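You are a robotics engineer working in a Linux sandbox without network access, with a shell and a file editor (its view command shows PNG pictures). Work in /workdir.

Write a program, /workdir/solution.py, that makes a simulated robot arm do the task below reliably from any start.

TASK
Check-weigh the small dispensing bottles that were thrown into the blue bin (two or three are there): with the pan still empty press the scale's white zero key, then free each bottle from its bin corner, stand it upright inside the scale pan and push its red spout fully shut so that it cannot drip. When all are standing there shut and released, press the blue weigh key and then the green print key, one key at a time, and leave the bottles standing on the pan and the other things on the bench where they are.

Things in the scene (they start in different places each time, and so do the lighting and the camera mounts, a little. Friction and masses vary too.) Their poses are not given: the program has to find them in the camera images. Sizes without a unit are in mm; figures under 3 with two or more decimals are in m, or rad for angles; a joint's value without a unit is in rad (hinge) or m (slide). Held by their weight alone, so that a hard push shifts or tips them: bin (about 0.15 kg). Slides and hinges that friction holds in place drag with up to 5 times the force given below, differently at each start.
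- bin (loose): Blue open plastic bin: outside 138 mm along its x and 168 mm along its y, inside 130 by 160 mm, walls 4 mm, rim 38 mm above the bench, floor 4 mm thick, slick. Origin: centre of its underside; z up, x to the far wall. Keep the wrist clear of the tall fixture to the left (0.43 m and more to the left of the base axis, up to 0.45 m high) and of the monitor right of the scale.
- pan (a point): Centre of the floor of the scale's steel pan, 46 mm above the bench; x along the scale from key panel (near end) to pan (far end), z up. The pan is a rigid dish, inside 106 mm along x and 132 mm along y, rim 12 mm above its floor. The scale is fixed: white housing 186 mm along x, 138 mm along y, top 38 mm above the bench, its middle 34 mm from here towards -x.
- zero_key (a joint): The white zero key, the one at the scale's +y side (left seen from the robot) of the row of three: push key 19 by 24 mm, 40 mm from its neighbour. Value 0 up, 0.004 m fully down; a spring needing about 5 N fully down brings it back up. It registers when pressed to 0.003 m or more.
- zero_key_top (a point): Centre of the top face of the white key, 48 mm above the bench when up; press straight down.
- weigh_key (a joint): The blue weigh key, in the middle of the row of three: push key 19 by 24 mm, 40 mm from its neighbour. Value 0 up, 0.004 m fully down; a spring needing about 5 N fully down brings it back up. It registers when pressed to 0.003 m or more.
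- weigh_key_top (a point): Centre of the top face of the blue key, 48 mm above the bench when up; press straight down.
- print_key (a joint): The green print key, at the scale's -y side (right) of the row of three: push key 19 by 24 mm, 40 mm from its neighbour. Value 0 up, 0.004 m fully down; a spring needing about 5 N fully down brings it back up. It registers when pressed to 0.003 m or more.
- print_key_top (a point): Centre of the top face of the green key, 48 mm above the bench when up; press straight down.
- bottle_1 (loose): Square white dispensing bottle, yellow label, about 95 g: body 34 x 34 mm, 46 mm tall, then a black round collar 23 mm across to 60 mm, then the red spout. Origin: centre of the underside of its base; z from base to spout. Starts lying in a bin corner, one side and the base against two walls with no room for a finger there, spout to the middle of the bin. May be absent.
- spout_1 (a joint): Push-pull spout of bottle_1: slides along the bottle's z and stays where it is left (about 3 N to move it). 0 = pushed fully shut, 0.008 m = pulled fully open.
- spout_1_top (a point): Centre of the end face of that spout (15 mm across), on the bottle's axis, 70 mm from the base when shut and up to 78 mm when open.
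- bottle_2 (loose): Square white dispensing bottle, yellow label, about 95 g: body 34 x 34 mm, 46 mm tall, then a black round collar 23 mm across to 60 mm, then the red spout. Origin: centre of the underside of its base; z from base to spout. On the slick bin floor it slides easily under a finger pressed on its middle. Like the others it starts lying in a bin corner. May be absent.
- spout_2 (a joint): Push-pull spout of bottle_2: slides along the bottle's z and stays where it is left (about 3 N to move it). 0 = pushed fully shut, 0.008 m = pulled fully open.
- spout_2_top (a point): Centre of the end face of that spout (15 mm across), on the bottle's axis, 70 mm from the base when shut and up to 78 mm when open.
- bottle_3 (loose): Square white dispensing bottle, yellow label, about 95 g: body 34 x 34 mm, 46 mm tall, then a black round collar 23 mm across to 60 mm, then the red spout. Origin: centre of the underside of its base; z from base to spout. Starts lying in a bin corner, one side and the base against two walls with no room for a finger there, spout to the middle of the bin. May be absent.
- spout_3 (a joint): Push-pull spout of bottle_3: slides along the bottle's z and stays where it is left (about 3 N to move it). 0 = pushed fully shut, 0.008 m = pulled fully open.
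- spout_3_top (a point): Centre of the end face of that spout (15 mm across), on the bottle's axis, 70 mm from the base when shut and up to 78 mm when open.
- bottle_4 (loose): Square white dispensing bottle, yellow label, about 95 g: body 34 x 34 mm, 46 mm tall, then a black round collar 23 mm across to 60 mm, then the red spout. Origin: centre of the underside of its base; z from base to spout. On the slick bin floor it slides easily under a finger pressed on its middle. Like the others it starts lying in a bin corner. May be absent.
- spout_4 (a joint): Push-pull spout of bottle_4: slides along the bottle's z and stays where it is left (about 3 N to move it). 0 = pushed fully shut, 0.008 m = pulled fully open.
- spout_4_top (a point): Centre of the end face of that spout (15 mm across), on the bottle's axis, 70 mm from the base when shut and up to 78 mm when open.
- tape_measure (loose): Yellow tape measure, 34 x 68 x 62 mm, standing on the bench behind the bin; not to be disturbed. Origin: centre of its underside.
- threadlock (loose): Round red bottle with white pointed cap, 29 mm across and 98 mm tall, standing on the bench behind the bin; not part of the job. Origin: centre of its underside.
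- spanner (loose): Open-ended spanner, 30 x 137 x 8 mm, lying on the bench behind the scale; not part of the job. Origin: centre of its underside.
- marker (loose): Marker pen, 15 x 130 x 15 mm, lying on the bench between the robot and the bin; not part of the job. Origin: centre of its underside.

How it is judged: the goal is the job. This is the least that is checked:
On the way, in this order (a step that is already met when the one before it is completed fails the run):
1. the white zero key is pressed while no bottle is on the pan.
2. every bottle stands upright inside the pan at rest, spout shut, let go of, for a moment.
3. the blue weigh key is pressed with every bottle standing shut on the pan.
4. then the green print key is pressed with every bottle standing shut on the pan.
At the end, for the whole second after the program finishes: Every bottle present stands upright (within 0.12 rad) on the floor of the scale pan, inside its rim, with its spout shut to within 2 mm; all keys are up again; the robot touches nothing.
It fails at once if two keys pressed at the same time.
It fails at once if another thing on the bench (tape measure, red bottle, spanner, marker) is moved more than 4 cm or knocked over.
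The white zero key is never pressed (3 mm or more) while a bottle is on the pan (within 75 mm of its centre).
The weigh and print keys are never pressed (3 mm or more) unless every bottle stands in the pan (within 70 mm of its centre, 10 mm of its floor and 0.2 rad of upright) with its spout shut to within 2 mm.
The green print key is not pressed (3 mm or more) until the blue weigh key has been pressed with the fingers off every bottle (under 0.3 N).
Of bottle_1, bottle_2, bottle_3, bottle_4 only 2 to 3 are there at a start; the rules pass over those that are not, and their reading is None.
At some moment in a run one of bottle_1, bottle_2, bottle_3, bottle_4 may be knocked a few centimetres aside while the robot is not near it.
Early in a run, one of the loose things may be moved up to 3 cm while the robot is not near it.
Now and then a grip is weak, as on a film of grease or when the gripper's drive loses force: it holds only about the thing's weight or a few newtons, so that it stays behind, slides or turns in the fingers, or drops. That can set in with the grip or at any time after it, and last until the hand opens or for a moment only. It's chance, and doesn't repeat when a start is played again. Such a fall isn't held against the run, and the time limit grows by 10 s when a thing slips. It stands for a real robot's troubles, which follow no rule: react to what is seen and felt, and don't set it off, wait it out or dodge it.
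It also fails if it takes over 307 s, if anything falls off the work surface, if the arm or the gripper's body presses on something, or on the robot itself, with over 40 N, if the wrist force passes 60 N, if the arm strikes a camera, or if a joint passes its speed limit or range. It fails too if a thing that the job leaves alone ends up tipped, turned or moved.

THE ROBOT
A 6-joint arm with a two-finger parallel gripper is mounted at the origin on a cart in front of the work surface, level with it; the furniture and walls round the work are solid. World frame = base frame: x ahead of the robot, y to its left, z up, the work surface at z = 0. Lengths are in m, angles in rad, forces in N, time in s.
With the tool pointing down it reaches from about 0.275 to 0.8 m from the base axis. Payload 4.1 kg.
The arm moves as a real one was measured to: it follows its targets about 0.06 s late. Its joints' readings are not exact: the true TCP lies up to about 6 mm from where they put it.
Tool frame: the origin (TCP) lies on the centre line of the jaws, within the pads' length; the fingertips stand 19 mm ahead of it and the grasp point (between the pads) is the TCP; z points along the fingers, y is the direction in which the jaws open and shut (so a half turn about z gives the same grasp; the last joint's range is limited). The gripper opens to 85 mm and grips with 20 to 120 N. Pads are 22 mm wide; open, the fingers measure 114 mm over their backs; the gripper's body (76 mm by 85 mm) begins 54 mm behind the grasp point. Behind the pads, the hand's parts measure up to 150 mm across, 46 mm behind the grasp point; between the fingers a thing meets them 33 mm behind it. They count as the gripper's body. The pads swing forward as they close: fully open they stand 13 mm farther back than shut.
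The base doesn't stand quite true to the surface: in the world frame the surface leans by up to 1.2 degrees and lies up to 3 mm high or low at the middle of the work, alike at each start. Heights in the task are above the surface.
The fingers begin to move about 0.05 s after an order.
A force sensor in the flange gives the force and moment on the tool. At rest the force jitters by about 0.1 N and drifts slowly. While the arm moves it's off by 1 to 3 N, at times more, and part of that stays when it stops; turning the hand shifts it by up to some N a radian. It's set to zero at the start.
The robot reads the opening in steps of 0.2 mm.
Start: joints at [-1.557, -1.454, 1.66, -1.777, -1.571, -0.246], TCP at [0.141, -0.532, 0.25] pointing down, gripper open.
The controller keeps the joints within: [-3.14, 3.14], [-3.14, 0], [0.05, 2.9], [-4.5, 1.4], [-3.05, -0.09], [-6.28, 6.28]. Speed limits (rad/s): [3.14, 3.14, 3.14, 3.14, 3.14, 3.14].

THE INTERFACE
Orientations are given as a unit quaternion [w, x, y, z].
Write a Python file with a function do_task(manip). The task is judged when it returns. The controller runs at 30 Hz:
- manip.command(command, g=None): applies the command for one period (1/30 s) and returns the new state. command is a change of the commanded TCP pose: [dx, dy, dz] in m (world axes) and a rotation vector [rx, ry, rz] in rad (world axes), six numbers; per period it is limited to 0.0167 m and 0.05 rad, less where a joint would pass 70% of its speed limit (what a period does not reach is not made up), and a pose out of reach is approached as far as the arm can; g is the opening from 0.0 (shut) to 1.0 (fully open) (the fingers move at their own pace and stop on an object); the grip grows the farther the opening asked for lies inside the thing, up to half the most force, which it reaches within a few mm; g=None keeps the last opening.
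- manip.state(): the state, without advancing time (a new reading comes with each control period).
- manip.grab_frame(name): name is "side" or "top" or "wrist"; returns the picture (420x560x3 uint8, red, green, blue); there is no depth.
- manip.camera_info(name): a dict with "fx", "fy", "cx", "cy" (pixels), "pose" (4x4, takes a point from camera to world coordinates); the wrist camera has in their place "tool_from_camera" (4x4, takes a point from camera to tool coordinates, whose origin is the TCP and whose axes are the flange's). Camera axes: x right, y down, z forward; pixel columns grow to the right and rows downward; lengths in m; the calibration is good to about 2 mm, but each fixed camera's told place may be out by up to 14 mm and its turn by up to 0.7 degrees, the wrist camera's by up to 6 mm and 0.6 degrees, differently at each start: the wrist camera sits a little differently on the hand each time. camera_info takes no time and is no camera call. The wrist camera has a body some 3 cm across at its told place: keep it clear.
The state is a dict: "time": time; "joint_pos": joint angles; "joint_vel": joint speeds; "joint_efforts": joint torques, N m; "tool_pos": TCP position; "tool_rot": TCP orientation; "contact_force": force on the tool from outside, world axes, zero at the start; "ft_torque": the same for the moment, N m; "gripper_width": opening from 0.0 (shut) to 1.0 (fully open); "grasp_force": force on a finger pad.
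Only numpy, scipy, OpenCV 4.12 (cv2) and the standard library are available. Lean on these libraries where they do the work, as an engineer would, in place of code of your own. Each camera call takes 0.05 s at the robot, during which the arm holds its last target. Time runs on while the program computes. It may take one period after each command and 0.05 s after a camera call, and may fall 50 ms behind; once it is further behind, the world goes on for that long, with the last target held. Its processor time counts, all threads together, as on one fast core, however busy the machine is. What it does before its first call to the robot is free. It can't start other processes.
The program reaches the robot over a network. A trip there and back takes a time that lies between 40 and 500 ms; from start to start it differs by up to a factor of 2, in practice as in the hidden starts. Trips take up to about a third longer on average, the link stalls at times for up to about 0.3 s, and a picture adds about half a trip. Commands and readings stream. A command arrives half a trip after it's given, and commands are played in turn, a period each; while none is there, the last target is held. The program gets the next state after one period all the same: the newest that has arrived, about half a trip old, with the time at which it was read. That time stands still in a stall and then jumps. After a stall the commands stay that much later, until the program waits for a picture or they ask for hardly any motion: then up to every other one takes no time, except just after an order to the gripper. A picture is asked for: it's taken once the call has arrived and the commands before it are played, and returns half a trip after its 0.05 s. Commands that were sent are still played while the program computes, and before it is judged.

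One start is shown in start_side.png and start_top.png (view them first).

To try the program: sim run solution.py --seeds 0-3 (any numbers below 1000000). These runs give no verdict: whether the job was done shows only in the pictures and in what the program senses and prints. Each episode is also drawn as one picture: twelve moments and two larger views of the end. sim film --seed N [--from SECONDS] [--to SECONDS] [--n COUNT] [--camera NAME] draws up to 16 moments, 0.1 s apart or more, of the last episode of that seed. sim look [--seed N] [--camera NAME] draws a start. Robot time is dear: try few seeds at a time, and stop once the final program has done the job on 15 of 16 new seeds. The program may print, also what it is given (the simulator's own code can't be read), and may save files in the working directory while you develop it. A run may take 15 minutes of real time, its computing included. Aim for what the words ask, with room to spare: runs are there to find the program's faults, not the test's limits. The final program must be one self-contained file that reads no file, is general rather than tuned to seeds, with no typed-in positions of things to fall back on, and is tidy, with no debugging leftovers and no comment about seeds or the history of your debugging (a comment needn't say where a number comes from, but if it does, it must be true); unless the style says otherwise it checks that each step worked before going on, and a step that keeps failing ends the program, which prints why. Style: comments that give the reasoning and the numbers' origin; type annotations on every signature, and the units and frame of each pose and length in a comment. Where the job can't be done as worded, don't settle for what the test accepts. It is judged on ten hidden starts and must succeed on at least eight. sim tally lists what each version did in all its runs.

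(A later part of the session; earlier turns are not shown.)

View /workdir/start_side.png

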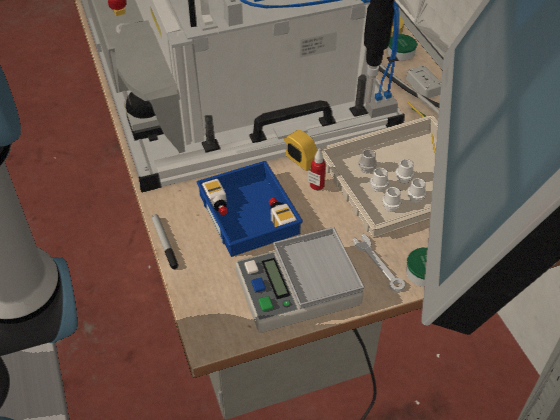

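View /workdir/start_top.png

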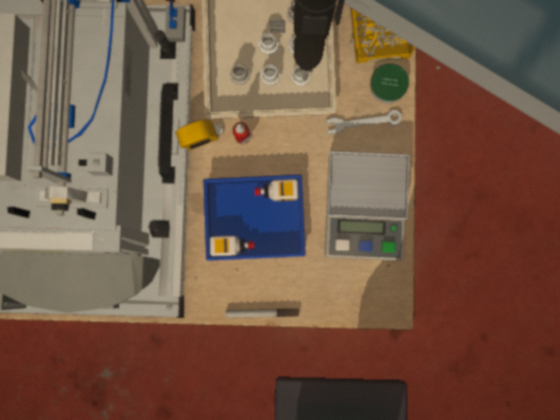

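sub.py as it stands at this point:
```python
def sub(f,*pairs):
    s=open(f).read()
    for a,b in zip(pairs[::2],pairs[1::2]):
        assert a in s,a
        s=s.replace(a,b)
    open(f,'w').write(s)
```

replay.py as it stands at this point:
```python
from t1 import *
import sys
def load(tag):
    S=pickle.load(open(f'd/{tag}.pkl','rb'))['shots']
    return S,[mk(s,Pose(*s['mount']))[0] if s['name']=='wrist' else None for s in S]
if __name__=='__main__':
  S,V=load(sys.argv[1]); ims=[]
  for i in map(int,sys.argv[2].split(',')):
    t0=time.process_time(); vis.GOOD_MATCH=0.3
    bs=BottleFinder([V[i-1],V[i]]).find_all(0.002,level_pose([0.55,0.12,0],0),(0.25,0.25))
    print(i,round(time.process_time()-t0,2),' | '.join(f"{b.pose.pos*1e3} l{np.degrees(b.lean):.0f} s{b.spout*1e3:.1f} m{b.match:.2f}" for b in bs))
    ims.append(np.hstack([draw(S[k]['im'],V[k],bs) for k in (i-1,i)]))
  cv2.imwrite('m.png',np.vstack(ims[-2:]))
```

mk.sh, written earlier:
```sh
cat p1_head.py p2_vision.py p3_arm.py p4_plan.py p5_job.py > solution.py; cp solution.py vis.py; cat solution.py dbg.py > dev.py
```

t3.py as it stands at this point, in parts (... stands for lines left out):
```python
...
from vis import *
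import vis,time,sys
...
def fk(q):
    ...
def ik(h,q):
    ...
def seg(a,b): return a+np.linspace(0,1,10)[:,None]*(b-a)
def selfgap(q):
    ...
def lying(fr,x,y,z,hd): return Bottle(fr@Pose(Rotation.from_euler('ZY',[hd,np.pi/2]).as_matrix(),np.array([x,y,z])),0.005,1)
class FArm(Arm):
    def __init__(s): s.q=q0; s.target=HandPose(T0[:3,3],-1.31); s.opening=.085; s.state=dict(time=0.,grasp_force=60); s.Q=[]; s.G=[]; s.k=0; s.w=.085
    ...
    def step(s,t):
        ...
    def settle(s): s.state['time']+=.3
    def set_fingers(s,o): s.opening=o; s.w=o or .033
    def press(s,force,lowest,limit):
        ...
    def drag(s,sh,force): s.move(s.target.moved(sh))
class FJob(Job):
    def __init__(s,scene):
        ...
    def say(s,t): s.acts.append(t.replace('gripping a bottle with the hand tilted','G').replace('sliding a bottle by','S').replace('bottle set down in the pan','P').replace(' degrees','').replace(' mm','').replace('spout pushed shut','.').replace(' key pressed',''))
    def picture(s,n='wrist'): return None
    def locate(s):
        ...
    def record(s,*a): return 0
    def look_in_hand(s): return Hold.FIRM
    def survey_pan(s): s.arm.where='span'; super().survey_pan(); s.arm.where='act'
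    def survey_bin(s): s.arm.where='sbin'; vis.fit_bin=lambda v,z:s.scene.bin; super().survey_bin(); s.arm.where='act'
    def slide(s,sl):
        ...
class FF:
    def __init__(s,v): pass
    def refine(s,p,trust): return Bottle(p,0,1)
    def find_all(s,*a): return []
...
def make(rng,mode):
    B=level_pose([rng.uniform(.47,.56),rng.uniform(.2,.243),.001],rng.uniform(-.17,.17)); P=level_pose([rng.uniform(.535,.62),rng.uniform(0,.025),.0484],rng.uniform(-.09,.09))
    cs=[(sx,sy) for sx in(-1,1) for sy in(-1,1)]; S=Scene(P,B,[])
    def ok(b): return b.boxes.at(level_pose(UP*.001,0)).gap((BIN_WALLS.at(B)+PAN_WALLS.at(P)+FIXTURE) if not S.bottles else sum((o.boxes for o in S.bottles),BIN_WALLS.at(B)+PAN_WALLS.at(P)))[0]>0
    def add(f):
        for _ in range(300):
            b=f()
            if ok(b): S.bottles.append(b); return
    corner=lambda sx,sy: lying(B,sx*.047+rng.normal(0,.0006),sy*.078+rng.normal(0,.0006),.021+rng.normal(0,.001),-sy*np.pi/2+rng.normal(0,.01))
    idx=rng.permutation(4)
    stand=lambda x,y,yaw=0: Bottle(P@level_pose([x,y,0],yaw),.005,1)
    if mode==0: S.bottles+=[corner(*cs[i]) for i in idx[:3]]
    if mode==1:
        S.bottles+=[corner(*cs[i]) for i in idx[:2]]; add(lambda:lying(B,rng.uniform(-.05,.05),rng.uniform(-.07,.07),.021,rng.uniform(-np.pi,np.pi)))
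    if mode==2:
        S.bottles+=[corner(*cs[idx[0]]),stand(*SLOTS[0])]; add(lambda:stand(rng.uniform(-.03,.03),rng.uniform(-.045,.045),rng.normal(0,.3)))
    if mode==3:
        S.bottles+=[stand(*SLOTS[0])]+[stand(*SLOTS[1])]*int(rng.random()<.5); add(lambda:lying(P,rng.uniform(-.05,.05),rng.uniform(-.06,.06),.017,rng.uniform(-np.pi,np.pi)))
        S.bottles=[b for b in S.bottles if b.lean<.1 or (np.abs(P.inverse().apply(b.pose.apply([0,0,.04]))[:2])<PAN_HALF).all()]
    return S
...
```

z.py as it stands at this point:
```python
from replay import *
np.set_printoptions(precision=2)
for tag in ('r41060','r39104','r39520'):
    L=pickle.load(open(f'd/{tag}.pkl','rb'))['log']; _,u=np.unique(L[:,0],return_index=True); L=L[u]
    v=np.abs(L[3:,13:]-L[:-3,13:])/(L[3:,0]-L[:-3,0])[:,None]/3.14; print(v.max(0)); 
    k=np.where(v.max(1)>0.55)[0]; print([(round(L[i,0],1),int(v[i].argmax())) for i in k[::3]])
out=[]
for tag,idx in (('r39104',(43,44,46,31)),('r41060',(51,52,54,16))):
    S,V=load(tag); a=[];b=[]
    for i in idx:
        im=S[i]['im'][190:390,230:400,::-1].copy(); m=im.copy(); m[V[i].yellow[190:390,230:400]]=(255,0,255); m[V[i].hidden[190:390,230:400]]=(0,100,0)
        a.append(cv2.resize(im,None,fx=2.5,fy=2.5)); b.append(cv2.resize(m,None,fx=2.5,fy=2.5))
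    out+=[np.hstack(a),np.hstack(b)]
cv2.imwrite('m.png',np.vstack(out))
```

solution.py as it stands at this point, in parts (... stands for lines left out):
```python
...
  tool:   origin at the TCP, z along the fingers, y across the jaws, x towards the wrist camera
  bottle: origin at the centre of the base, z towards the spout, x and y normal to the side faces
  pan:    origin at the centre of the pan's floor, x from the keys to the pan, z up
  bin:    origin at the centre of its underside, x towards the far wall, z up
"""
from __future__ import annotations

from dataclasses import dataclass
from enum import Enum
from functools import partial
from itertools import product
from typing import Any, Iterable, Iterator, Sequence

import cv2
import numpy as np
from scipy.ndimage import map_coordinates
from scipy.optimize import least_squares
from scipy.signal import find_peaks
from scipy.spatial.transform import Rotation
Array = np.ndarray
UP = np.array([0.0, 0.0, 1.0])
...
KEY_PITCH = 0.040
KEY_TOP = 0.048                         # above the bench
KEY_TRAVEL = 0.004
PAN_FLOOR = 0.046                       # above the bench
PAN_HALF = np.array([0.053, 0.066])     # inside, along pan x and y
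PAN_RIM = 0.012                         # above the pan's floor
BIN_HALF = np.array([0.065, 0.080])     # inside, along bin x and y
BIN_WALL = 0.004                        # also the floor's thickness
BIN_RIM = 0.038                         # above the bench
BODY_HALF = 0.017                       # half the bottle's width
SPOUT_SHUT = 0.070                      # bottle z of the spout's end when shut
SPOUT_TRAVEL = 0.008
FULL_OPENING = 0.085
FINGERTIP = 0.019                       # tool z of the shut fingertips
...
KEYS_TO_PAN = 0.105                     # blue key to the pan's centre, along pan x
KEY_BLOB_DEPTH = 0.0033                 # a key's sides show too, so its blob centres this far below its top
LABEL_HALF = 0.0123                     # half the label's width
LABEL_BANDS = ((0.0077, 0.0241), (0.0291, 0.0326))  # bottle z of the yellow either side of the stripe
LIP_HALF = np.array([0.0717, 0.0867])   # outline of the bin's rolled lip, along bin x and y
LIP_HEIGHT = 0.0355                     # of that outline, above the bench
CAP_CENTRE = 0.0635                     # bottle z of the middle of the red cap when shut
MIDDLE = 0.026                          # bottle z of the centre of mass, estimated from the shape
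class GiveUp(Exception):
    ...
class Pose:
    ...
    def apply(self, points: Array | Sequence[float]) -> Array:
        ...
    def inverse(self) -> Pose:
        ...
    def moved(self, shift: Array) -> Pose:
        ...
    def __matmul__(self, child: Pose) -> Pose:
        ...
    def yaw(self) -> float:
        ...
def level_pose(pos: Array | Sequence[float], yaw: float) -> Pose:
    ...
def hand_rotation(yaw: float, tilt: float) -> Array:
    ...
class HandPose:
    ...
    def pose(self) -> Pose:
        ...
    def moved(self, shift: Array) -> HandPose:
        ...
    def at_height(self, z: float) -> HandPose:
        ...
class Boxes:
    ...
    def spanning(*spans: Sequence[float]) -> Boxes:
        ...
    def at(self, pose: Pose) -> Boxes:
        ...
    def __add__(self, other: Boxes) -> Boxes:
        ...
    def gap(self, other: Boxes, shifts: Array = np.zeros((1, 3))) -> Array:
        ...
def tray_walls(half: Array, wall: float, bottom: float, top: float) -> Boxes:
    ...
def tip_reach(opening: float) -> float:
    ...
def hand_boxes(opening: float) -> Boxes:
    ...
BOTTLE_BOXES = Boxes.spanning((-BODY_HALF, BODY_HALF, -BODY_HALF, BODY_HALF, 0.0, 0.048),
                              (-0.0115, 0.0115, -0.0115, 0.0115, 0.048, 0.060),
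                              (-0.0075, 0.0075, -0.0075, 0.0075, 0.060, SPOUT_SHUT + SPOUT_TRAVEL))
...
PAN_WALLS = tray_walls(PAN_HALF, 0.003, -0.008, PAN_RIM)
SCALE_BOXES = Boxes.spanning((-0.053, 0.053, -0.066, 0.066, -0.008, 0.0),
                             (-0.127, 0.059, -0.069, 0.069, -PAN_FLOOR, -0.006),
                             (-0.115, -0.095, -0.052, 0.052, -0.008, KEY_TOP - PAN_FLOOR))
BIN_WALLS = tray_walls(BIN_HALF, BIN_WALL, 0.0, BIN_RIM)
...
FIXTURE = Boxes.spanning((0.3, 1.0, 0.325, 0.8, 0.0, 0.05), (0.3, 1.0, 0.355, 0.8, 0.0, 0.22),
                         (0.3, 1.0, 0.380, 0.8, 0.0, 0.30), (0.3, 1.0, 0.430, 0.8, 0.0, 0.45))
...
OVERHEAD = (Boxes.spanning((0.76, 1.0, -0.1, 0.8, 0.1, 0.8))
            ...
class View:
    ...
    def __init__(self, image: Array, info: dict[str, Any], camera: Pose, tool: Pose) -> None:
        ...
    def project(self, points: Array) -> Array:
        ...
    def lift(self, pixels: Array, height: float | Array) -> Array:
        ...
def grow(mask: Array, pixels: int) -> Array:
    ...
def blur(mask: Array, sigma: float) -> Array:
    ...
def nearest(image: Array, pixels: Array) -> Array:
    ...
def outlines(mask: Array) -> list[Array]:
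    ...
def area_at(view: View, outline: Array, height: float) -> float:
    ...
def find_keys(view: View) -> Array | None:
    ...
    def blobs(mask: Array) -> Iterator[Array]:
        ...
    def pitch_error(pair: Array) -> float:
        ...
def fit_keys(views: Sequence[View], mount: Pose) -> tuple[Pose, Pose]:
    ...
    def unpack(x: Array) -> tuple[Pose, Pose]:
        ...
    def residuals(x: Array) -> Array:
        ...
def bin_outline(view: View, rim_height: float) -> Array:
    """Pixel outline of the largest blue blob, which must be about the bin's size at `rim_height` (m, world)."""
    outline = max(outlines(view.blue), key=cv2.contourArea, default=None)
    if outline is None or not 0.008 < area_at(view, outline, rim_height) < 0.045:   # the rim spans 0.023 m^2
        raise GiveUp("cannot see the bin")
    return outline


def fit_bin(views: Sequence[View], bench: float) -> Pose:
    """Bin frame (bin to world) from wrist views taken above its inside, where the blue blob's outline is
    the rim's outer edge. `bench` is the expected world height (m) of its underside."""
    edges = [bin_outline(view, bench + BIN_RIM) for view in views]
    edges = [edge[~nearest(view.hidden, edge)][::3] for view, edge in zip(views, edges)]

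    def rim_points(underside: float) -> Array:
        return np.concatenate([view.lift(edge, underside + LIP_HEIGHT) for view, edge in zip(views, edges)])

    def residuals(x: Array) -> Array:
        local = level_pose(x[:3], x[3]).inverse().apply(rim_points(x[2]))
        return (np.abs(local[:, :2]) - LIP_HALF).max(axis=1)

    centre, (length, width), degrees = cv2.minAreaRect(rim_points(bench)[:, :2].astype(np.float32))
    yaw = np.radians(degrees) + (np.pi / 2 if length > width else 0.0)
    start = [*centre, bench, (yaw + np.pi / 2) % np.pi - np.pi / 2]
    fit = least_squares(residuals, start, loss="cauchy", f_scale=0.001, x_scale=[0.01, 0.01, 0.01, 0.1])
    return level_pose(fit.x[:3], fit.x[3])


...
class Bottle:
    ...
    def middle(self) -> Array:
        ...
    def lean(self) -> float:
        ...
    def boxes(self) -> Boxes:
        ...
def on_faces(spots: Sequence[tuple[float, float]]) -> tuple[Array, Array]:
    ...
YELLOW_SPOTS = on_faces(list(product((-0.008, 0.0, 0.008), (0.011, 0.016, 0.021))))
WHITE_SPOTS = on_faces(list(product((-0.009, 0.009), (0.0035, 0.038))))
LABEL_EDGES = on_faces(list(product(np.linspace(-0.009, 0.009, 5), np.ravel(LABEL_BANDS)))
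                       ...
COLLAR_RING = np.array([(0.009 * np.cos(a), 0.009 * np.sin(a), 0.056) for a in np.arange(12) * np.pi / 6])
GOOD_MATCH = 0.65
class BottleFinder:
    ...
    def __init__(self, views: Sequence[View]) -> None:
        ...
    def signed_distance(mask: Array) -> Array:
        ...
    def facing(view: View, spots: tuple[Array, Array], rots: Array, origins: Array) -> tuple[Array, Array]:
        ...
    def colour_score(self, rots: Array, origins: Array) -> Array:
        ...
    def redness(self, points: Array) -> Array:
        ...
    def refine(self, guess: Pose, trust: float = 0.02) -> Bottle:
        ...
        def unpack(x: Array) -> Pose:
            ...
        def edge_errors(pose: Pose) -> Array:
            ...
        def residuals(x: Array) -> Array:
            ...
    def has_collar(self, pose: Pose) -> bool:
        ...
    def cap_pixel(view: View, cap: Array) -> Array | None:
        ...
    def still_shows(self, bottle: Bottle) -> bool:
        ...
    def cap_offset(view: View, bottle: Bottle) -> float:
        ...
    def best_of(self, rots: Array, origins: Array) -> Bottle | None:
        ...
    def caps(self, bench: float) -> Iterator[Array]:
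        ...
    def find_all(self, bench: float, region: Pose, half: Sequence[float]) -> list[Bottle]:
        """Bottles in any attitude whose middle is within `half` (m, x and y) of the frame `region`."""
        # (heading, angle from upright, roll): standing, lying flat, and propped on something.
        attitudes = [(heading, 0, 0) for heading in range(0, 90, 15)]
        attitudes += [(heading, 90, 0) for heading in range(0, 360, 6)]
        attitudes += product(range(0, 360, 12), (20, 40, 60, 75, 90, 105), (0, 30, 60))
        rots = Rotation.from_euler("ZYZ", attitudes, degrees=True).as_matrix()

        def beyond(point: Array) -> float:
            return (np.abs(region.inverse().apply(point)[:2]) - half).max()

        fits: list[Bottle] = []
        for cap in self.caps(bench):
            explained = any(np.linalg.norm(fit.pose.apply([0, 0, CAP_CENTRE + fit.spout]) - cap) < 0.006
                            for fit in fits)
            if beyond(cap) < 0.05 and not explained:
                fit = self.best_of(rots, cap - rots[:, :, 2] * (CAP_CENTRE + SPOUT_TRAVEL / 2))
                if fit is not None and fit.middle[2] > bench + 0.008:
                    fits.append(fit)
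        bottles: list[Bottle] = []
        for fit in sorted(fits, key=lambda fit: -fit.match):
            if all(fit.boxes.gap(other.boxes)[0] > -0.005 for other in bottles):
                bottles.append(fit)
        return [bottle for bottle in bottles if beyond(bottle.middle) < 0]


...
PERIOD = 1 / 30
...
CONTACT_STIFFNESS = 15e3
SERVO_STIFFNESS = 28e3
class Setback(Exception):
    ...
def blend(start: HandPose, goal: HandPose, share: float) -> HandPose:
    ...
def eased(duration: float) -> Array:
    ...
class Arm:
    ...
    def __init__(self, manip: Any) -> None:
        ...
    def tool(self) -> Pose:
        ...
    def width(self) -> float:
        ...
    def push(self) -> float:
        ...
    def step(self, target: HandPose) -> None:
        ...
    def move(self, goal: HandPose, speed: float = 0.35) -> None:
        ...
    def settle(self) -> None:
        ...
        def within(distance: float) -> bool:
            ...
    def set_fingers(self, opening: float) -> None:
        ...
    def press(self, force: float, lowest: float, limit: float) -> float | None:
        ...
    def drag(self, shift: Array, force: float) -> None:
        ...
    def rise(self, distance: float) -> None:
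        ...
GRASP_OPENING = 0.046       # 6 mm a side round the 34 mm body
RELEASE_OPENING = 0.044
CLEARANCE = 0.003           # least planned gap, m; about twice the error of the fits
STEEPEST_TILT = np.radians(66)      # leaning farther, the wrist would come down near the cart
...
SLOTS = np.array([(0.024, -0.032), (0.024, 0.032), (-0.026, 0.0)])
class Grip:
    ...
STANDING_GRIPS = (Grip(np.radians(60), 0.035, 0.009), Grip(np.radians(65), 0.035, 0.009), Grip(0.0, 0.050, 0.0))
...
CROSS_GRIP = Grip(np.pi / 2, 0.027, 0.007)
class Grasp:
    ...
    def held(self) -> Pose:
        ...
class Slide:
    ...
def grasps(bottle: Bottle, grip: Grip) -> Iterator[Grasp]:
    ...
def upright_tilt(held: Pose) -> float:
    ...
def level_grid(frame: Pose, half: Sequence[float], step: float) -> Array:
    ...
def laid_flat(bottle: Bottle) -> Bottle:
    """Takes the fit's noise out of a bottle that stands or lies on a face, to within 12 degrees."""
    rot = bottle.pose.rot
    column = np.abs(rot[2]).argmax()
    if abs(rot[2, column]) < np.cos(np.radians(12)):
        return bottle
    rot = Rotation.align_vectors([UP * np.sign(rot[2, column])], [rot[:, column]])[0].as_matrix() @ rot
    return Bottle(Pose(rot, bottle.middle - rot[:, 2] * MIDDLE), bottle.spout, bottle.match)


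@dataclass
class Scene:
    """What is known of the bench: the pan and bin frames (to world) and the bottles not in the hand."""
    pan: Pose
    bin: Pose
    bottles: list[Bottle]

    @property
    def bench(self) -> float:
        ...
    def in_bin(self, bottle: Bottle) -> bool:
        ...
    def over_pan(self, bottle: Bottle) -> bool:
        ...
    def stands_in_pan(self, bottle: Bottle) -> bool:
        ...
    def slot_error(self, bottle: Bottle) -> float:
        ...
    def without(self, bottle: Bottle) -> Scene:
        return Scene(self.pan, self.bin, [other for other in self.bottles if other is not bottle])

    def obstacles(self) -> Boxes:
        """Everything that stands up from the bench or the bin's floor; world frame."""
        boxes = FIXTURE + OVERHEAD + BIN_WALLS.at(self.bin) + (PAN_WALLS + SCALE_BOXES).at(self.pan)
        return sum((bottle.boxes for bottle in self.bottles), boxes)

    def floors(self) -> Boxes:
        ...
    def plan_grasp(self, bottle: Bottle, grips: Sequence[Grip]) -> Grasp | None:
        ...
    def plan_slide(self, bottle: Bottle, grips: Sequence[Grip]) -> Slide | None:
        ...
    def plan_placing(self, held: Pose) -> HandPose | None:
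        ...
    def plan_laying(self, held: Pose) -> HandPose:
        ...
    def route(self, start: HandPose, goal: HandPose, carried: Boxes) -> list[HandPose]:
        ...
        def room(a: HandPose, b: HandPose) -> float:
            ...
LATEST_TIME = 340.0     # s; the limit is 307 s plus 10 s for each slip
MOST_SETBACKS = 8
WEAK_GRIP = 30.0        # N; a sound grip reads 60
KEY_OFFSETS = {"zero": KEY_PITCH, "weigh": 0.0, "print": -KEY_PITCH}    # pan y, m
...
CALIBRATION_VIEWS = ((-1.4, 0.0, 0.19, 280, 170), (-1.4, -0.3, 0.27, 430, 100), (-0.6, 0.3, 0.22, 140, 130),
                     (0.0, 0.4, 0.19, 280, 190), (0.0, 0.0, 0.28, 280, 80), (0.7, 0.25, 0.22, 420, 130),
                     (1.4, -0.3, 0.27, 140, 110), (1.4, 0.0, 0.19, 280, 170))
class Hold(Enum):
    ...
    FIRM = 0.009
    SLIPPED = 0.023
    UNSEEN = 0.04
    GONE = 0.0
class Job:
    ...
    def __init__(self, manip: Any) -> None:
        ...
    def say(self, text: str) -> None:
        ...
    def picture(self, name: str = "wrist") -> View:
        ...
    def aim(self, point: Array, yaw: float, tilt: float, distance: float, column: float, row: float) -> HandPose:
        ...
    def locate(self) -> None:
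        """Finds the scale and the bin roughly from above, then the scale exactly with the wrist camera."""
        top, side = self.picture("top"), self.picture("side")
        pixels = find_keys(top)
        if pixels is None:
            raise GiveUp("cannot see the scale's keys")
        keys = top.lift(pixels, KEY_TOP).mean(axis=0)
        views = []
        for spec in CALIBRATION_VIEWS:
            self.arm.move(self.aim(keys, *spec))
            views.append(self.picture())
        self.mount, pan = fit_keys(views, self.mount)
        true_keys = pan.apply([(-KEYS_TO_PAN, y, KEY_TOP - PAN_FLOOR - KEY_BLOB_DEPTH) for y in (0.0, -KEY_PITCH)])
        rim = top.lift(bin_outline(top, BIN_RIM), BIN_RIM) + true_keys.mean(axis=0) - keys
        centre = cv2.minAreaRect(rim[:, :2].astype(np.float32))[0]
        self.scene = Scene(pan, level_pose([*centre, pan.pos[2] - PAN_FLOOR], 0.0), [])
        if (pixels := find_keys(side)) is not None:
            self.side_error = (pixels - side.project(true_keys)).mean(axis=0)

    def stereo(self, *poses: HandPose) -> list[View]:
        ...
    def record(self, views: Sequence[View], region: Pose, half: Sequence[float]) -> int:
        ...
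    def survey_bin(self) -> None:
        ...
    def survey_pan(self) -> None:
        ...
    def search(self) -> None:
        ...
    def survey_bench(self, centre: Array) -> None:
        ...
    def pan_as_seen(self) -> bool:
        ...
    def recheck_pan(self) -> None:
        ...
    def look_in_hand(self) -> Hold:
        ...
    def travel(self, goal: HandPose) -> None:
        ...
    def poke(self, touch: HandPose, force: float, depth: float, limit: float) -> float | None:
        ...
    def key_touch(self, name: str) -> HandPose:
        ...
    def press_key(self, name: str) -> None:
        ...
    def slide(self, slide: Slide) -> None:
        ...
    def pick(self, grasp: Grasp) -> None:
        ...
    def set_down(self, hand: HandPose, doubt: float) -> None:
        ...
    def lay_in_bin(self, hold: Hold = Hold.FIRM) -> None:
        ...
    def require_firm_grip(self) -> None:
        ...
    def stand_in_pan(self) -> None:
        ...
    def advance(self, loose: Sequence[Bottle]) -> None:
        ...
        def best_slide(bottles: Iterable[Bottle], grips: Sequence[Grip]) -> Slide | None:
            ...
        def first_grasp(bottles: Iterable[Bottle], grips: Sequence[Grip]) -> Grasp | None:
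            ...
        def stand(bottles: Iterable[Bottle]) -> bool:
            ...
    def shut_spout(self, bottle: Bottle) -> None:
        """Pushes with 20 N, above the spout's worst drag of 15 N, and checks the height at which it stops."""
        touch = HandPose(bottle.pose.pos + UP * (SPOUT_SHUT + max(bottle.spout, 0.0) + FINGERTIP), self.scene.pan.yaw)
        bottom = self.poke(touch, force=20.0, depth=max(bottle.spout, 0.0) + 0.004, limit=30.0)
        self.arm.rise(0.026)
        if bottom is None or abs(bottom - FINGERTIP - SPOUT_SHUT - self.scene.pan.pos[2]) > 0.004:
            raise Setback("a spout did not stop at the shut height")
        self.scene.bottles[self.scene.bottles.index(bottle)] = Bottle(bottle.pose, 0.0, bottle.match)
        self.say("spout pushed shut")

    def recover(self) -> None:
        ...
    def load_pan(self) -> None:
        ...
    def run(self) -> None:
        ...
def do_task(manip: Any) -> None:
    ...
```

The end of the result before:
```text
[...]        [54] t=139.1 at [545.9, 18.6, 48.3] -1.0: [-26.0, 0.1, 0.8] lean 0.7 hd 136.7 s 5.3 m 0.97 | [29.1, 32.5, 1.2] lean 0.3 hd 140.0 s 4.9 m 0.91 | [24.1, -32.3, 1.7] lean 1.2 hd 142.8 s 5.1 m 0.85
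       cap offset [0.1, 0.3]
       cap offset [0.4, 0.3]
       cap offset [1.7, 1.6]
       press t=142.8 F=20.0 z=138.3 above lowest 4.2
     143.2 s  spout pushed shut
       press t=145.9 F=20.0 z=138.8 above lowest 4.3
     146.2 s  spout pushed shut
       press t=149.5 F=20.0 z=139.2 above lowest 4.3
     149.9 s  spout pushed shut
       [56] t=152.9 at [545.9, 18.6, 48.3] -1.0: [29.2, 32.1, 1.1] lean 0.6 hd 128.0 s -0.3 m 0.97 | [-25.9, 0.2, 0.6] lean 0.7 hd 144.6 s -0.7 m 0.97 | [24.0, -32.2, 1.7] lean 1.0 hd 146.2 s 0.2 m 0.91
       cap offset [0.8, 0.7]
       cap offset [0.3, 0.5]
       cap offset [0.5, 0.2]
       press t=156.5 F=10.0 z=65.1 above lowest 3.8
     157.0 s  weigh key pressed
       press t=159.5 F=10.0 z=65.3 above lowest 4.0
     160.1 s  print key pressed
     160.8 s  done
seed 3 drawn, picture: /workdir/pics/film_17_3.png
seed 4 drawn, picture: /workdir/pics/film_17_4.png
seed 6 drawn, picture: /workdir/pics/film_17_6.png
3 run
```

```bash
cd /workdir; python3 - <<'E'
from sub import sub
sub('p2_vision.py',"def fit_bin(",'''def find_bystanders(top: View, bin_centre: Array) -> Boxes:
    """Boxes (world, m) round the red bottle and the yellow tape measure, which stand behind the bin at
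    `bin_centre` (world, m). The other loose things are flat and lie below the hand's paths."""
    spans = []
    for mask, height in ((top.red, 0.098), (top.yellow, 0.062)):
        for outline in outlines(mask):
            points = top.lift(outline, height / 2)
            (x0, y0, _), (x1, y1, _) = points.min(axis=0), points.max(axis=0)
            x, y, _ = points.mean(axis=0) - bin_centre
            if x > BIN_HALF[0] + 0.02 and abs(y) < 0.15 and 3e-4 < area_at(top, outline, height / 2) < 6e-3:
                spans.append((x0, x1, y0, y1, 0.0, height + 0.005))
    return Boxes.spanning(*spans)


def fit_bin(''')
sub('p4_plan.py','''the pan and bin frames (to world) and the bottles not in the hand."""''','''the pan and bin frames (to world), the bottles not in the hand, and boxes
    (world) round the things to be left alone."""''',"    bottles: list[Bottle]\n","    bottles: list[Bottle]\n    bystanders: Boxes\n",
"Scene(self.pan, self.bin, [other for other in self.bottles if other is not bottle])","replace(self, bottles=[other for other in self.bottles if other is not bottle])",
"boxes = FIXTURE + OVERHEAD + BIN_WALLS","boxes = FIXTURE + OVERHEAD + self.bystanders + BIN_WALLS")
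sub('p1_head.py',"import dataclass","import dataclass, replace")
sub('p5_job.py',"""        rim = top.lift(bin_outline(top, BIN_RIM), BIN_RIM) + true_keys.mean(axis=0) - keys
        centre = cv2.minAreaRect(rim[:, :2].astype(np.float32))[0]
        self.scene = Scene(pan, level_pose([*centre, pan.pos[2] - PAN_FLOOR], 0.0), [])
""","""        top.camera = top.camera.moved((true_keys.mean(axis=0) - keys) * [1, 1, 0])
        rim = top.lift(bin_outline(top, BIN_RIM), BIN_RIM)
        centre = np.r_[cv2.minAreaRect(rim[:, :2].astype(np.float32))[0], pan.pos[2] - PAN_FLOOR]
        self.scene = Scene(pan, level_pose(centre, 0.0), [], find_bystanders(top, centre))
""","        true_keys =","        # The keys also show by how much the fixed cameras' told poses are out.\n        true_keys =",
"= Bottle(bottle.pose, 0.0, bottle.match)","= replace(bottle, spout=0.0)")
sub('t3.py',"S=Scene(P,B,[])","S=Scene(P,B,[],Boxes.spanning((.66,.73,.26,.32,0,.067),(.675,.71,.2,.24,0,.103)))")
E
sh mk.sh; cat > z.py <<'E'
from replay import *
np.set_printoptions(precision=2)
L=pickle.load(open(f'd/r39520.pkl','rb'))['log']; _,u=np.unique(L[:,0],return_index=True); L=L[u]
v=np.abs(L[3:,13:]-L[:-3,13:])/(L[3:,0]-L[:-3,0])[:,None]/3.14; k=np.where(v.max(1)>0.55)[0]; print([(round(L[i,0],1),int(v[i].argmax())) for i in k[::3]])
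for tag in ('r39520','r41060','r39104','r41451','r41781','r40341'):
    s=pickle.load(open(f'd/{tag}.pkl','rb'))['shots'][0]; T=s['info']['pose']; top=View(s['im'],s['info'],Pose(T[:3,:3],T[:3,3]),None)
    c=top.lift(bin_outline(top,.038),.038).mean(0); b=find_bystanders(top,c); print(tag,(b.centre*1e3).round().tolist(),(b.half*1e3).round().tolist())
print(FIXTURE+Boxes.spanning())
E
python3 z.py | cut -c1-250 | head -8; for m in 0 1 3; do python3 t3.py $m 16 > d/o$m.txt 2>&1 & done; wait; cat d/o[013].txt | grep -v done; sed -n '/^# -* job/,$p' solution.py; awk 'length>120' solution.py
```

```text
[(np.float64(41.9), 3), (np.float64(42.0), 3), (np.float64(42.1), 3), (np.float64(42.2), 3)]
r39520 [[698.0, 214.0, 52.0], [692.0, 304.0, 34.0]] [[11.0, 12.0, 52.0], [23.0, 35.0, 34.0]]
r41060 [[678.0, 222.0, 52.0], [685.0, 336.0, 34.0], [710.0, 123.0, 34.0]] [[17.0, 12.0, 52.0], [23.0, 36.0, 34.0], [6.0, 28.0, 34.0]]
r39104 [[682.0, 226.0, 52.0], [688.0, 306.0, 34.0]] [[14.0, 13.0, 52.0], [22.0, 35.0, 34.0]]
r41451 [[678.0, 213.0, 52.0], [677.0, 323.0, 34.0], [708.0, 112.0, 34.0], [933.0, 228.0, 34.0]] [[16.0, 13.0, 52.0], [26.0, 37.0, 34.0], [5.0, 29.0, 34.0], [7.0, 42.0, 34.0]]
r41781 [[688.0, 194.0, 52.0], [684.0, 299.0, 34.0]] [[14.0, 12.0, 52.0], [30.0, 36.0, 34.0]]
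r40341 [[712.0, 221.0, 52.0], [703.0, 314.0, 34.0], [736.0, 113.0, 34.0]] [[14.0, 14.0, 52.0], [28.0, 37.0, 34.0], [4.0, 32.0, 34.0]]
Boxes(centre=array([[0.65, 0.56, 0.03],
[-1.55 -2.15  1.45 -4.34 -2.09 -1.81] [ 0.4  -0.89  2.68 -1.67 -0.93  2.01]
[-1.55 -2.14  1.48 -4.41 -2.12 -2.83] [ 0.45 -0.88  2.67 -1.67 -0.89  3.11]
[-1.55 -2.13  1.49 -4.42 -1.98 -3.3 ] [ 0.38 -0.88  2.65 -1.67 -0.95  2.2 ]
# ----------------------------------------------------------------------------------------------- job

LATEST_TIME = 340.0     # s; the limit is 307 s plus 10 s for each slip
MOST_SETBACKS = 8
WEAK_GRIP = 30.0        # N; a sound grip reads 60
KEY_OFFSETS = {"zero": KEY_PITCH, "weigh": 0.0, "print": -KEY_PITCH}    # pan y, m
# Calibration views of the keys: (yaw rad, tilt rad, distance m, pixel column, pixel row). The spread of
# yaw, tilt and distance is what tells the camera's shift on the hand from its turn.
CALIBRATION_VIEWS = ((-1.4, 0.0, 0.19, 280, 170), (-1.4, -0.3, 0.27, 430, 100), (-0.6, 0.3, 0.22, 140, 130),
                     (0.0, 0.4, 0.19, 280, 190), (0.0, 0.0, 0.28, 280, 80), (0.7, 0.25, 0.22, 420, 130),
                     (1.4, -0.3, 0.27, 140, 110), (1.4, 0.0, 0.19, 280, 170))


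class Hold(Enum):
    """The state of a grip. The value is how much sooner than planned (m) the bottle may touch down."""
    FIRM = 0.009
    SLIPPED = 0.023
    UNSEEN = 0.04
    GONE = 0.0


class Job:
    """Carries out the task, keeping its picture of the scene up to date."""

    def __init__(self, manip: Any) -> None:
        self.manip = manip
        self.arm = Arm(manip)
        self.info = {name: manip.camera_info(name) for name in ("top", "side", "wrist")}
        mount = np.array(self.info["wrist"]["tool_from_camera"])
        self.mount = Pose(mount[:3, :3], mount[:3, 3])      # wrist camera to tool
        self.scene: Scene
        self.count = 2                      # bottles to weigh; at least two
        self.held: Pose | None = None       # bottle to tool
        self.held_spout = 0.0               # how far its spout is open, m
        self.side_error: Array | None = None    # pixels by which the side camera's told pose is out

    def say(self, text: str) -> None:
        print(f"{self.arm.state['time']:6.1f} s  {text}")

    # Looking

    def picture(self, name: str = "wrist") -> View:
        if name == "wrist":
            self.arm.settle()
        image = self.manip.grab_frame(name)
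        self.arm.state = self.manip.state()
        if name == "wrist":
            return View(image, self.info[name], self.arm.tool @ self.mount, self.arm.tool)
        pose = np.array(self.info[name]["pose"])
        return View(image, self.info[name], Pose(pose[:3, :3], pose[:3, 3]), self.arm.tool)

    def aim(self, point: Array, yaw: float, tilt: float, distance: float, column: float, row: float) -> HandPose:
        """Hand pose from which the world `point` (m) is seen at the given pixel, `distance` (m) deep."""
        info = self.info["wrist"]
        seen = distance * np.array([(column - info["cx"]) / info["fx"], (row - info["cy"]) / info["fy"], 1.0])
        return HandPose(point - hand_rotation(yaw, tilt) @ self.mount.apply(seen), yaw, tilt)

    def locate(self) -> None:
        """Finds the scale and the bin roughly from above, then the scale exactly with the wrist camera."""
        top, side = self.picture("top"), self.picture("side")
        pixels = find_keys(top)
        if pixels is None:
            raise GiveUp("cannot see the scale's keys")
        keys = top.lift(pixels, KEY_TOP).mean(axis=0)
        views = []
        for spec in CALIBRATION_VIEWS:
            self.arm.move(self.aim(keys, *spec))
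            views.append(self.picture())
        self.mount, pan = fit_keys(views, self.mount)
        # The keys also show by how much the fixed cameras' told poses are out.
        true_keys = pan.apply([(-KEYS_TO_PAN, y, KEY_TOP - PAN_FLOOR - KEY_BLOB_DEPTH) for y in (0.0, -KEY_PITCH)])
        top.camera = top.camera.moved((true_keys.mean(axis=0) - keys) * [1, 1, 0])
        rim = top.lift(bin_outline(top, BIN_RIM), BIN_RIM)
        centre = np.r_[cv2.minAreaRect(rim[:, :2].astype(np.float32))[0], pan.pos[2] - PAN_FLOOR]
        self.scene = Scene(pan, level_pose(centre, 0.0), [], find_bystanders(top, centre))
        if (pixels := find_keys(side)) is not None:
            self.side_error = (pixels - side.project(true_keys)).mean(axis=0)

    def stereo(self, *poses: HandPose) -> list[View]:
        """Pictures from two poses, the nearer first, with the fingers open and so out of the way."""
        self.arm.opening = FULL_OPENING
        views = []
        for pose in sorted(poses, key=lambda pose: np.linalg.norm(pose.pos - self.arm.target.pos)):
            self.travel(pose)
            views.append(self.picture())
        return views

    def record(self, views: Sequence[View], region: Pose, half: Sequence[float]) -> int:
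        """Replaces what is known within `half` (m) of the frame `region`; returns how many bottles are there."""
        finder = BottleFinder(views)
        found = [laid_flat(bottle) for bottle in finder.find_all(self.scene.bench, region, half)]
        # A standing bottle shows no label from straight above; it is kept if its cap is still in place.
        self.scene.bottles = found + [
            old for old in self.scene.bottles
            if ((np.abs(region.inverse().apply(old.middle)[:2]) > half).any() or finder.still_shows(old))
            and all(old.boxes.gap(new.boxes)[0] > -0.005 for new in found)]
        return len(found)

    def survey_bin(self) -> None:
        """Two views from above the bin's inside. If the bin has been moved, they are taken again."""
        for _ in range(3):
            before = self.scene.bin
            views = self.stereo(*(self.aim(before.apply([x, y, 0.03]), before.yaw, 0.2, 0.25, 290, 135)
                                  .moved(before.rot[:, 1] * y) for x, y in ((-0.008, -0.018), (0.008, 0.018))))
            self.scene.bin = fit_bin(views, before.pos[2])
            if np.linalg.norm(self.scene.bin.pos - before.pos) < 0.02:
                break
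        self.count = min(3, max(self.count, self.record(views, self.scene.bin, BIN_HALF + 0.02)))

    def survey_pan(self) -> None:
        """Two views from the keys' side, slanted so that standing bottles show their labels."""
        pan = self.scene.pan
        views = self.stereo(*(self.aim(pan.apply([0, 0, 0.035]), pan.yaw - side * 0.35, 0.68, 0.22, 290, 140)
                              for side in (-1, 1)))
        self.record(views, pan, PAN_HALF + 0.03)

    def search(self) -> None:
        """Looks for a missing bottle: on the pan, in the bin, then on the bench around them."""
        scene = self.scene
        between = (scene.bin.pos + scene.pan.pos) / 2
        spots = [between, scene.bin.pos + 0.03 * UP] + [
            between + (x, y, 0.0) for x, y in ((-0.09, -0.05), (0.07, 0.0), (-0.09, 0.09), (0.05, 0.08))]
        looks = [self.survey_pan, self.survey_bin] + [partial(self.survey_bench, spot) for spot in spots]
        for look in looks * 2:
            look()
            if len(scene.bottles) >= self.count:
                return
        raise GiveUp(f"can find only {len(scene.bottles)} of the {self.count} bottles")

    def survey_bench(self, centre: Array) -> None:
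        """Two views of the bench round the world point `centre` (m); adds the bottles not yet known."""
        # A slant shows standing bottles' labels, but near the base the arm cannot fold far enough for one.
        tilt = np.clip(4.0 * (np.linalg.norm(centre[:2]) - 0.41), 0.1, 0.55)
        views = self.stereo(*(self.aim(centre, 0.0, tilt, 0.28, 290, 135).moved(np.array([0, y, 0]))
                              for y in (-0.04, 0.04)))
        for bottle in BottleFinder(views).find_all(self.scene.bench, level_pose(centre, 0.0), (0.10, 0.15)):
            # The yellow tape measure beside the red bottle can half pass for a bottle, so be stricter here.
            if bottle.match > 0.8 and all(np.linalg.norm(bottle.middle - old.middle) > 0.025
                                          for old in self.scene.bottles):
                self.scene.bottles.append(laid_flat(bottle))

    def pan_as_seen(self) -> bool:
        """Checks with the side camera, which needs no move, that the standing bottles have not been knocked."""
        standing = [bottle for bottle in self.scene.bottles if self.scene.stands_in_pan(bottle)]
        if not standing or self.side_error is None:
            return True
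        view = self.picture("side")
        view.centre = view.centre + self.side_error
        return all(BottleFinder.cap_offset(view, bottle) < 0.007 for bottle in standing)

    def recheck_pan(self) -> None:
        """Surveys the pan after an alarm from the side camera; if nothing had moved, stops heeding that camera."""
        self.say("a bottle on the pan seems to have moved")
        before = [bottle.middle for bottle in self.scene.bottles]
        self.survey_pan()
        if all(any(np.linalg.norm(bottle.middle - middle) < 0.003 for bottle in self.scene.bottles)
               for middle in before):
            self.side_error = None

    def look_in_hand(self) -> Hold:
        """Checks the held bottle by the opening and the wrist camera, and updates its pose if it has slipped."""
        finder = BottleFinder([self.picture()])
        if self.arm.width < 0.012:      # narrower than the spout
            self.held = None
            return Hold.GONE
        tool, held = self.arm.tool, self.held
        expected = Bottle(tool @ held, self.held_spout, 0.0)
        seen = finder.refine(expected.pose, trust=0.004)
        # The cap is close to the camera and shows any slip across the line of sight; depth needs the label.
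        sunk = seen.match > 0.8 and np.linalg.norm(seen.middle - expected.middle) > 0.007
        if finder.still_shows(expected) and not sunk:
            return Hold.FIRM if self.arm.state["grasp_force"] > WEAK_GRIP else Hold.SLIPPED
        if seen.match < 0.8:
            # Between the pads it can only slide in, and turn about, the jaws' plane.
            turns = Rotation.from_euler("y", np.arange(-104, 105, 8)[:, None], degrees=True).as_matrix()
            slips = [Pose(turn, np.array([x, 0, z]))
                     for turn, x, z in product(turns, *[np.arange(-0.024, 0.025, 0.004)] * 2)]
            poses = [tool @ slip @ held for slip in slips]
            seen = finder.best_of(np.array([pose.rot for pose in poses]), np.array([pose.pos for pose in poses]))
            if seen is None:
                return Hold.UNSEEN
        self.held = tool.inverse() @ seen.pose
        return Hold.SLIPPED

    # Acting

    def travel(self, goal: HandPose) -> None:
        """Moves clear of everything known, with whatever is in the hand."""
        carried = hand_boxes(self.arm.width) + hand_boxes(self.arm.opening)
        if self.held is not None:
            carried = hand_boxes(2 * BODY_HALF) + BOTTLE_BOXES.at(self.held)
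        for waypoint in self.scene.route(self.arm.target, goal, carried):
            self.arm.move(waypoint)

    def poke(self, touch: HandPose, force: float, depth: float, limit: float) -> float | None:
        """Presses with the shut fingers on a face expected at `touch`, at most `depth` (m) beyond it.
        Forces (N) and the result are as for `Arm.press`."""
        self.arm.opening = 0.0
        self.travel(touch.moved(UP * 0.02))
        self.arm.set_fingers(0.0)
        self.arm.move(touch.moved(UP * 0.004), 0.1)
        return self.arm.press(force, touch.pos[2] - depth, limit)

    def key_touch(self, name: str) -> HandPose:
        pan = self.scene.pan
        return HandPose(pan.apply([-KEYS_TO_PAN, KEY_OFFSETS[name], KEY_TOP - PAN_FLOOR + FINGERTIP]), pan.yaw)

    def press_key(self, name: str) -> None:
        """Pushes with twice the spring's 5 N; that force at the key's full depth shows it is on its stop."""
        touch = self.key_touch(name)
        for _ in range(3):
            bottom = self.poke(touch, force=10.0, depth=KEY_TRAVEL + 0.004, limit=20.0)
            for _ in range(6):
                self.arm.step(self.arm.target)
            self.arm.rise(0.022)
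            if bottom is not None and abs(bottom + KEY_TRAVEL - touch.pos[2]) < 0.003:
                self.say(f"{name} key pressed")
                return
        raise GiveUp(f"the {name} key does not go down as it should")

    def slide(self, slide: Slide) -> None:
        """Drags a lying bottle under the fingertips, then looks where it has ended up."""
        scene, bottle = self.scene, slide.bottle
        self.say(f"sliding a bottle by {1000 * np.linalg.norm(slide.shift):.0f} mm")
        if self.poke(slide.touch, force=4.0, depth=0.004, limit=16.0) is None:
            raise Setback("no bottle under the finger")
        self.arm.drag(slide.shift, force=8.0)
        self.arm.rise(0.02)
        if scene.in_bin(bottle):
            self.survey_bin()
        elif scene.over_pan(bottle):
            self.survey_pan()
        else:
            scene.bottles.remove(bottle)
            self.survey_bench(bottle.middle)
        if any(np.linalg.norm(other.middle - bottle.middle) < 0.002 for other in scene.bottles):
            raise Setback("the bottle did not slide")

    def pick(self, grasp: Grasp) -> None:
        """Grips the bottle and lifts it clear; leaves its pose in `held`."""
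        arm, bottle = self.arm, grasp.bottle
        self.say(f"gripping a bottle with the hand tilted {np.degrees(grasp.hand.tilt):.0f} degrees")
        arm.opening = GRASP_OPENING
        above = grasp.hand.moved(UP * 0.036)      # the fingertips are just above the body
        self.travel(above.moved(UP * 0.015))
        arm.set_fingers(GRASP_OPENING)
        arm.move(above, 0.1)
        seen = BottleFinder([self.picture()]).refine(bottle.pose, trust=0.002)
        if seen.match < GOOD_MATCH or np.linalg.norm(seen.middle - bottle.middle) > 0.005:
            raise Setback("the bottle is no longer where it was")
        if arm.press(8.0, grasp.hand.pos[2], limit=32.0) is not None:
            raise Setback("the fingers met something on the way down")
        arm.set_fingers(0.0)
        if abs(arm.width - 2 * BODY_HALF) > 0.004 or arm.state["grasp_force"] < WEAK_GRIP:
            arm.set_fingers(GRASP_OPENING)
            raise Setback("no sound grip on the body")
        self.scene.bottles.remove(bottle)
        self.held, self.held_spout = grasp.held, bottle.spout
        arm.rise(0.05)
        self.require_firm_grip()

    def set_down(self, hand: HandPose, doubt: float) -> None:
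        """Lowers the held bottle until it bears, expected at `hand` but up to `doubt` (m) sooner, and lets go."""
        self.arm.move(hand.moved(UP * doubt), 0.1)
        self.arm.press(4.0, hand.pos[2] - 0.003, limit=24.0)
        self.arm.set_fingers(max(RELEASE_OPENING, self.arm.width + 0.008))
        self.scene.bottles.append(laid_flat(Bottle(self.arm.tool @ self.held, self.held_spout, 0.0)))
        self.held = None
        self.arm.rise(0.06)

    def lay_in_bin(self, hold: Hold = Hold.FIRM) -> None:
        """Sets the held bottle down in the bin, where it can be gripped afresh."""
        hand = self.scene.plan_laying(self.held)
        self.travel(hand.moved(UP * 0.06))
        self.set_down(hand, hold.value)

    def require_firm_grip(self) -> None:
        """A grip that has slipped may go on slipping, so the bottle goes back into the bin."""
        hold = self.look_in_hand()
        if hold is Hold.GONE:
            raise Setback("the bottle has dropped")
        if hold is not Hold.FIRM:
            self.lay_in_bin(hold)
            raise Setback("the bottle slipped in the fingers and was put back")

    def stand_in_pan(self) -> None:
        """Turns the held bottle upright over the bin, where a drop does no harm, and stands it in the pan."""
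        scene, hover = self.scene, UP * (PAN_RIM + 0.012)
        hand, hold = scene.plan_placing(self.held), Hold.FIRM
        if hand is not None and np.linalg.norm((self.arm.target.pos - scene.bin.pos)[:2]) < 0.1:
            # The last degrees are left for the way over: here they would take joint 4 close to its limit.
            self.travel(HandPose(np.r_[scene.bin.pos[:2], (hand.pos + hover)[2]], hand.yaw, min(hand.tilt, 0.95)))
            self.require_firm_grip()
            if not self.pan_as_seen():
                self.lay_in_bin()
                self.recheck_pan()
                raise Setback("the pan had changed, so the bottle was put back")
        if hand is not None:
            self.travel(hand.moved(hover))
            hold = self.look_in_hand()
            if hold is Hold.GONE:
                raise Setback("the bottle has dropped")
            # This close to the pan, a bottle that has slipped is safer stood as it hangs than carried back.
            if hold is not Hold.FIRM:
                hand = None if hold is Hold.UNSEEN else scene.plan_placing(self.held)
        if hand is None:
            self.arm.rise(0.02)
            self.lay_in_bin(hold)
            raise Setback("the bottle could not be stood as it was held and was put back")
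        if hold is Hold.SLIPPED:
            self.travel(hand.moved(hover))
        self.set_down(hand, hold.value)
        self.say("bottle set down in the pan" + (", after slipping in the fingers" if hold is Hold.SLIPPED else ""))

    def advance(self, loose: Sequence[Bottle]) -> None:
        """Does the most direct thing that brings one of the `loose` bottles nearer to standing in the pan."""
        scene = self.scene
        # A bottle that has fallen on the pan goes first: it takes up the others' room.
        loose = list(filter(scene.over_pan, loose)) or loose

        def best_slide(bottles: Iterable[Bottle], grips: Sequence[Grip]) -> Slide | None:
            slides = filter(None, (scene.plan_slide(bottle, grips) for bottle in bottles))
            return max(slides, key=lambda slide: slide.merit, default=None)

        def first_grasp(bottles: Iterable[Bottle], grips: Sequence[Grip]) -> Grasp | None:
            return next(filter(None, (scene.plan_grasp(bottle, grips) for bottle in bottles)), None)

        def stand(bottles: Iterable[Bottle]) -> bool:
            for grasp in filter(None, (scene.plan_grasp(bottle, STANDING_GRIPS) for bottle in bottles)):
                if scene.without(grasp.bottle).plan_placing(grasp.held) is not None:
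                    self.pick(grasp)
                    self.stand_in_pan()
                    self.survey_pan()
                    if any(map(scene.in_bin, scene.bottles)):
                        self.survey_bin()
                    return True
            return False

        if stand(loose):
            return
        standing = list(filter(scene.stands_in_pan, scene.bottles))
        if not scene.over_pan(loose[0]) and first_grasp(loose, STANDING_GRIPS):
            # There is no room on the pan, so a bottle must have been knocked out of its slot: move it back.
            strays = [bottle for bottle in standing if scene.slot_error(bottle) > 0.005]
            if stand(sorted(strays, key=scene.slot_error, reverse=True)):
                return
            raise Setback("no room on the pan")
        # Only the bin's floor is known to be slick, so elsewhere lifting is tried before sliding.
        plan = (best_slide(filter(scene.in_bin, loose), STANDING_GRIPS) or first_grasp(loose, [CROSS_GRIP])
                or best_slide(loose, [CROSS_GRIP]))
        if plan is None and scene.over_pan(loose[0]):
            # Its standing neighbours are in the way: park the nearest in the bin.
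            standing.sort(key=lambda bottle: np.linalg.norm(bottle.middle - loose[0].middle))
            plan = first_grasp(standing, STANDING_GRIPS)
        if plan is None:
            raise Setback("no way to reach any remaining bottle")
        if isinstance(plan, Slide):
            self.slide(plan)
        else:
            self.pick(plan)
            self.lay_in_bin()
            self.survey_bin()

    def shut_spout(self, bottle: Bottle) -> None:
        """Pushes with 20 N, above the spout's worst drag of 15 N, and checks the height at which it stops."""
        touch = HandPose(bottle.pose.pos + UP * (SPOUT_SHUT + max(bottle.spout, 0.0) + FINGERTIP), self.scene.pan.yaw)
        bottom = self.poke(touch, force=20.0, depth=max(bottle.spout, 0.0) + 0.004, limit=30.0)
        self.arm.rise(0.026)
        if bottom is None or abs(bottom - FINGERTIP - SPOUT_SHUT - self.scene.pan.pos[2]) > 0.004:
            raise Setback("a spout did not stop at the shut height")
        self.scene.bottles[self.scene.bottles.index(bottle)] = replace(bottle, spout=0.0)
        self.say("spout pushed shut")

    def recover(self) -> None:
        """After a setback: gets clear, empties the hand and looks at everything again."""
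        scene = self.scene
        self.arm.rise(max(0.02, scene.bench + 0.11 - self.arm.target.pos[2]))
        if self.held is not None and (hold := self.look_in_hand()) is not Hold.GONE:
            self.lay_in_bin(hold)
        self.survey_bin()
        if len(scene.bottles) < self.count or not all(map(scene.in_bin, scene.bottles)):
            self.survey_pan()

    def load_pan(self) -> None:
        """Works until every bottle is seen standing in the pan with its spout shut."""
        scene, setbacks, shaken, pressed = self.scene, 0, False, False
        while setbacks <= MOST_SETBACKS:
            if self.arm.state["time"] > LATEST_TIME:
                raise GiveUp("out of time")
            try:
                if shaken:
                    self.recover()
                    shaken = False
                if len(scene.bottles) < self.count:
                    self.search()
                if loose := [bottle for bottle in scene.bottles if not scene.stands_in_pan(bottle)]:
                    pressed = False
                    if self.pan_as_seen():
                        self.advance(loose)
                    else:
                        self.recheck_pan()
                    continue
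                # Every spout gets one push; after that, those that still look more than 1.5 mm open.
                unshut = [bottle for bottle in scene.bottles if not pressed or bottle.spout > 0.0015]
                if not unshut:
                    return
                if pressed:
                    setbacks += 1
                    self.say("a spout still looks open")
                for bottle in unshut:
                    self.shut_spout(bottle)
                pressed = True
                self.survey_pan()
            except Setback as why:
                setbacks, shaken = setbacks + 1, True
                self.say(f"setback: {why}")
        raise GiveUp("too many setbacks")

    def run(self) -> None:
        self.locate()
        self.press_key("zero")
        self.survey_bin()
        self.say(f"{len(self.scene.bottles)} bottles in the bin")
        for _ in range(3):
            self.load_pan()
            self.arm.opening = 0.0
            self.travel(self.key_touch("weigh").moved(UP * 0.02))
            if self.pan_as_seen():
                break
            self.recheck_pan()
        else:
            self.load_pan()
        self.press_key("weigh")
        self.press_key("print")
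        self.arm.rise(0.03)
        self.arm.settle()
        self.say("done")


def do_task(manip: Any) -> None:
    try:
        Job(manip).run()
    except (GiveUp, Setback) as why:
        print(f"stopped: {why}")
```

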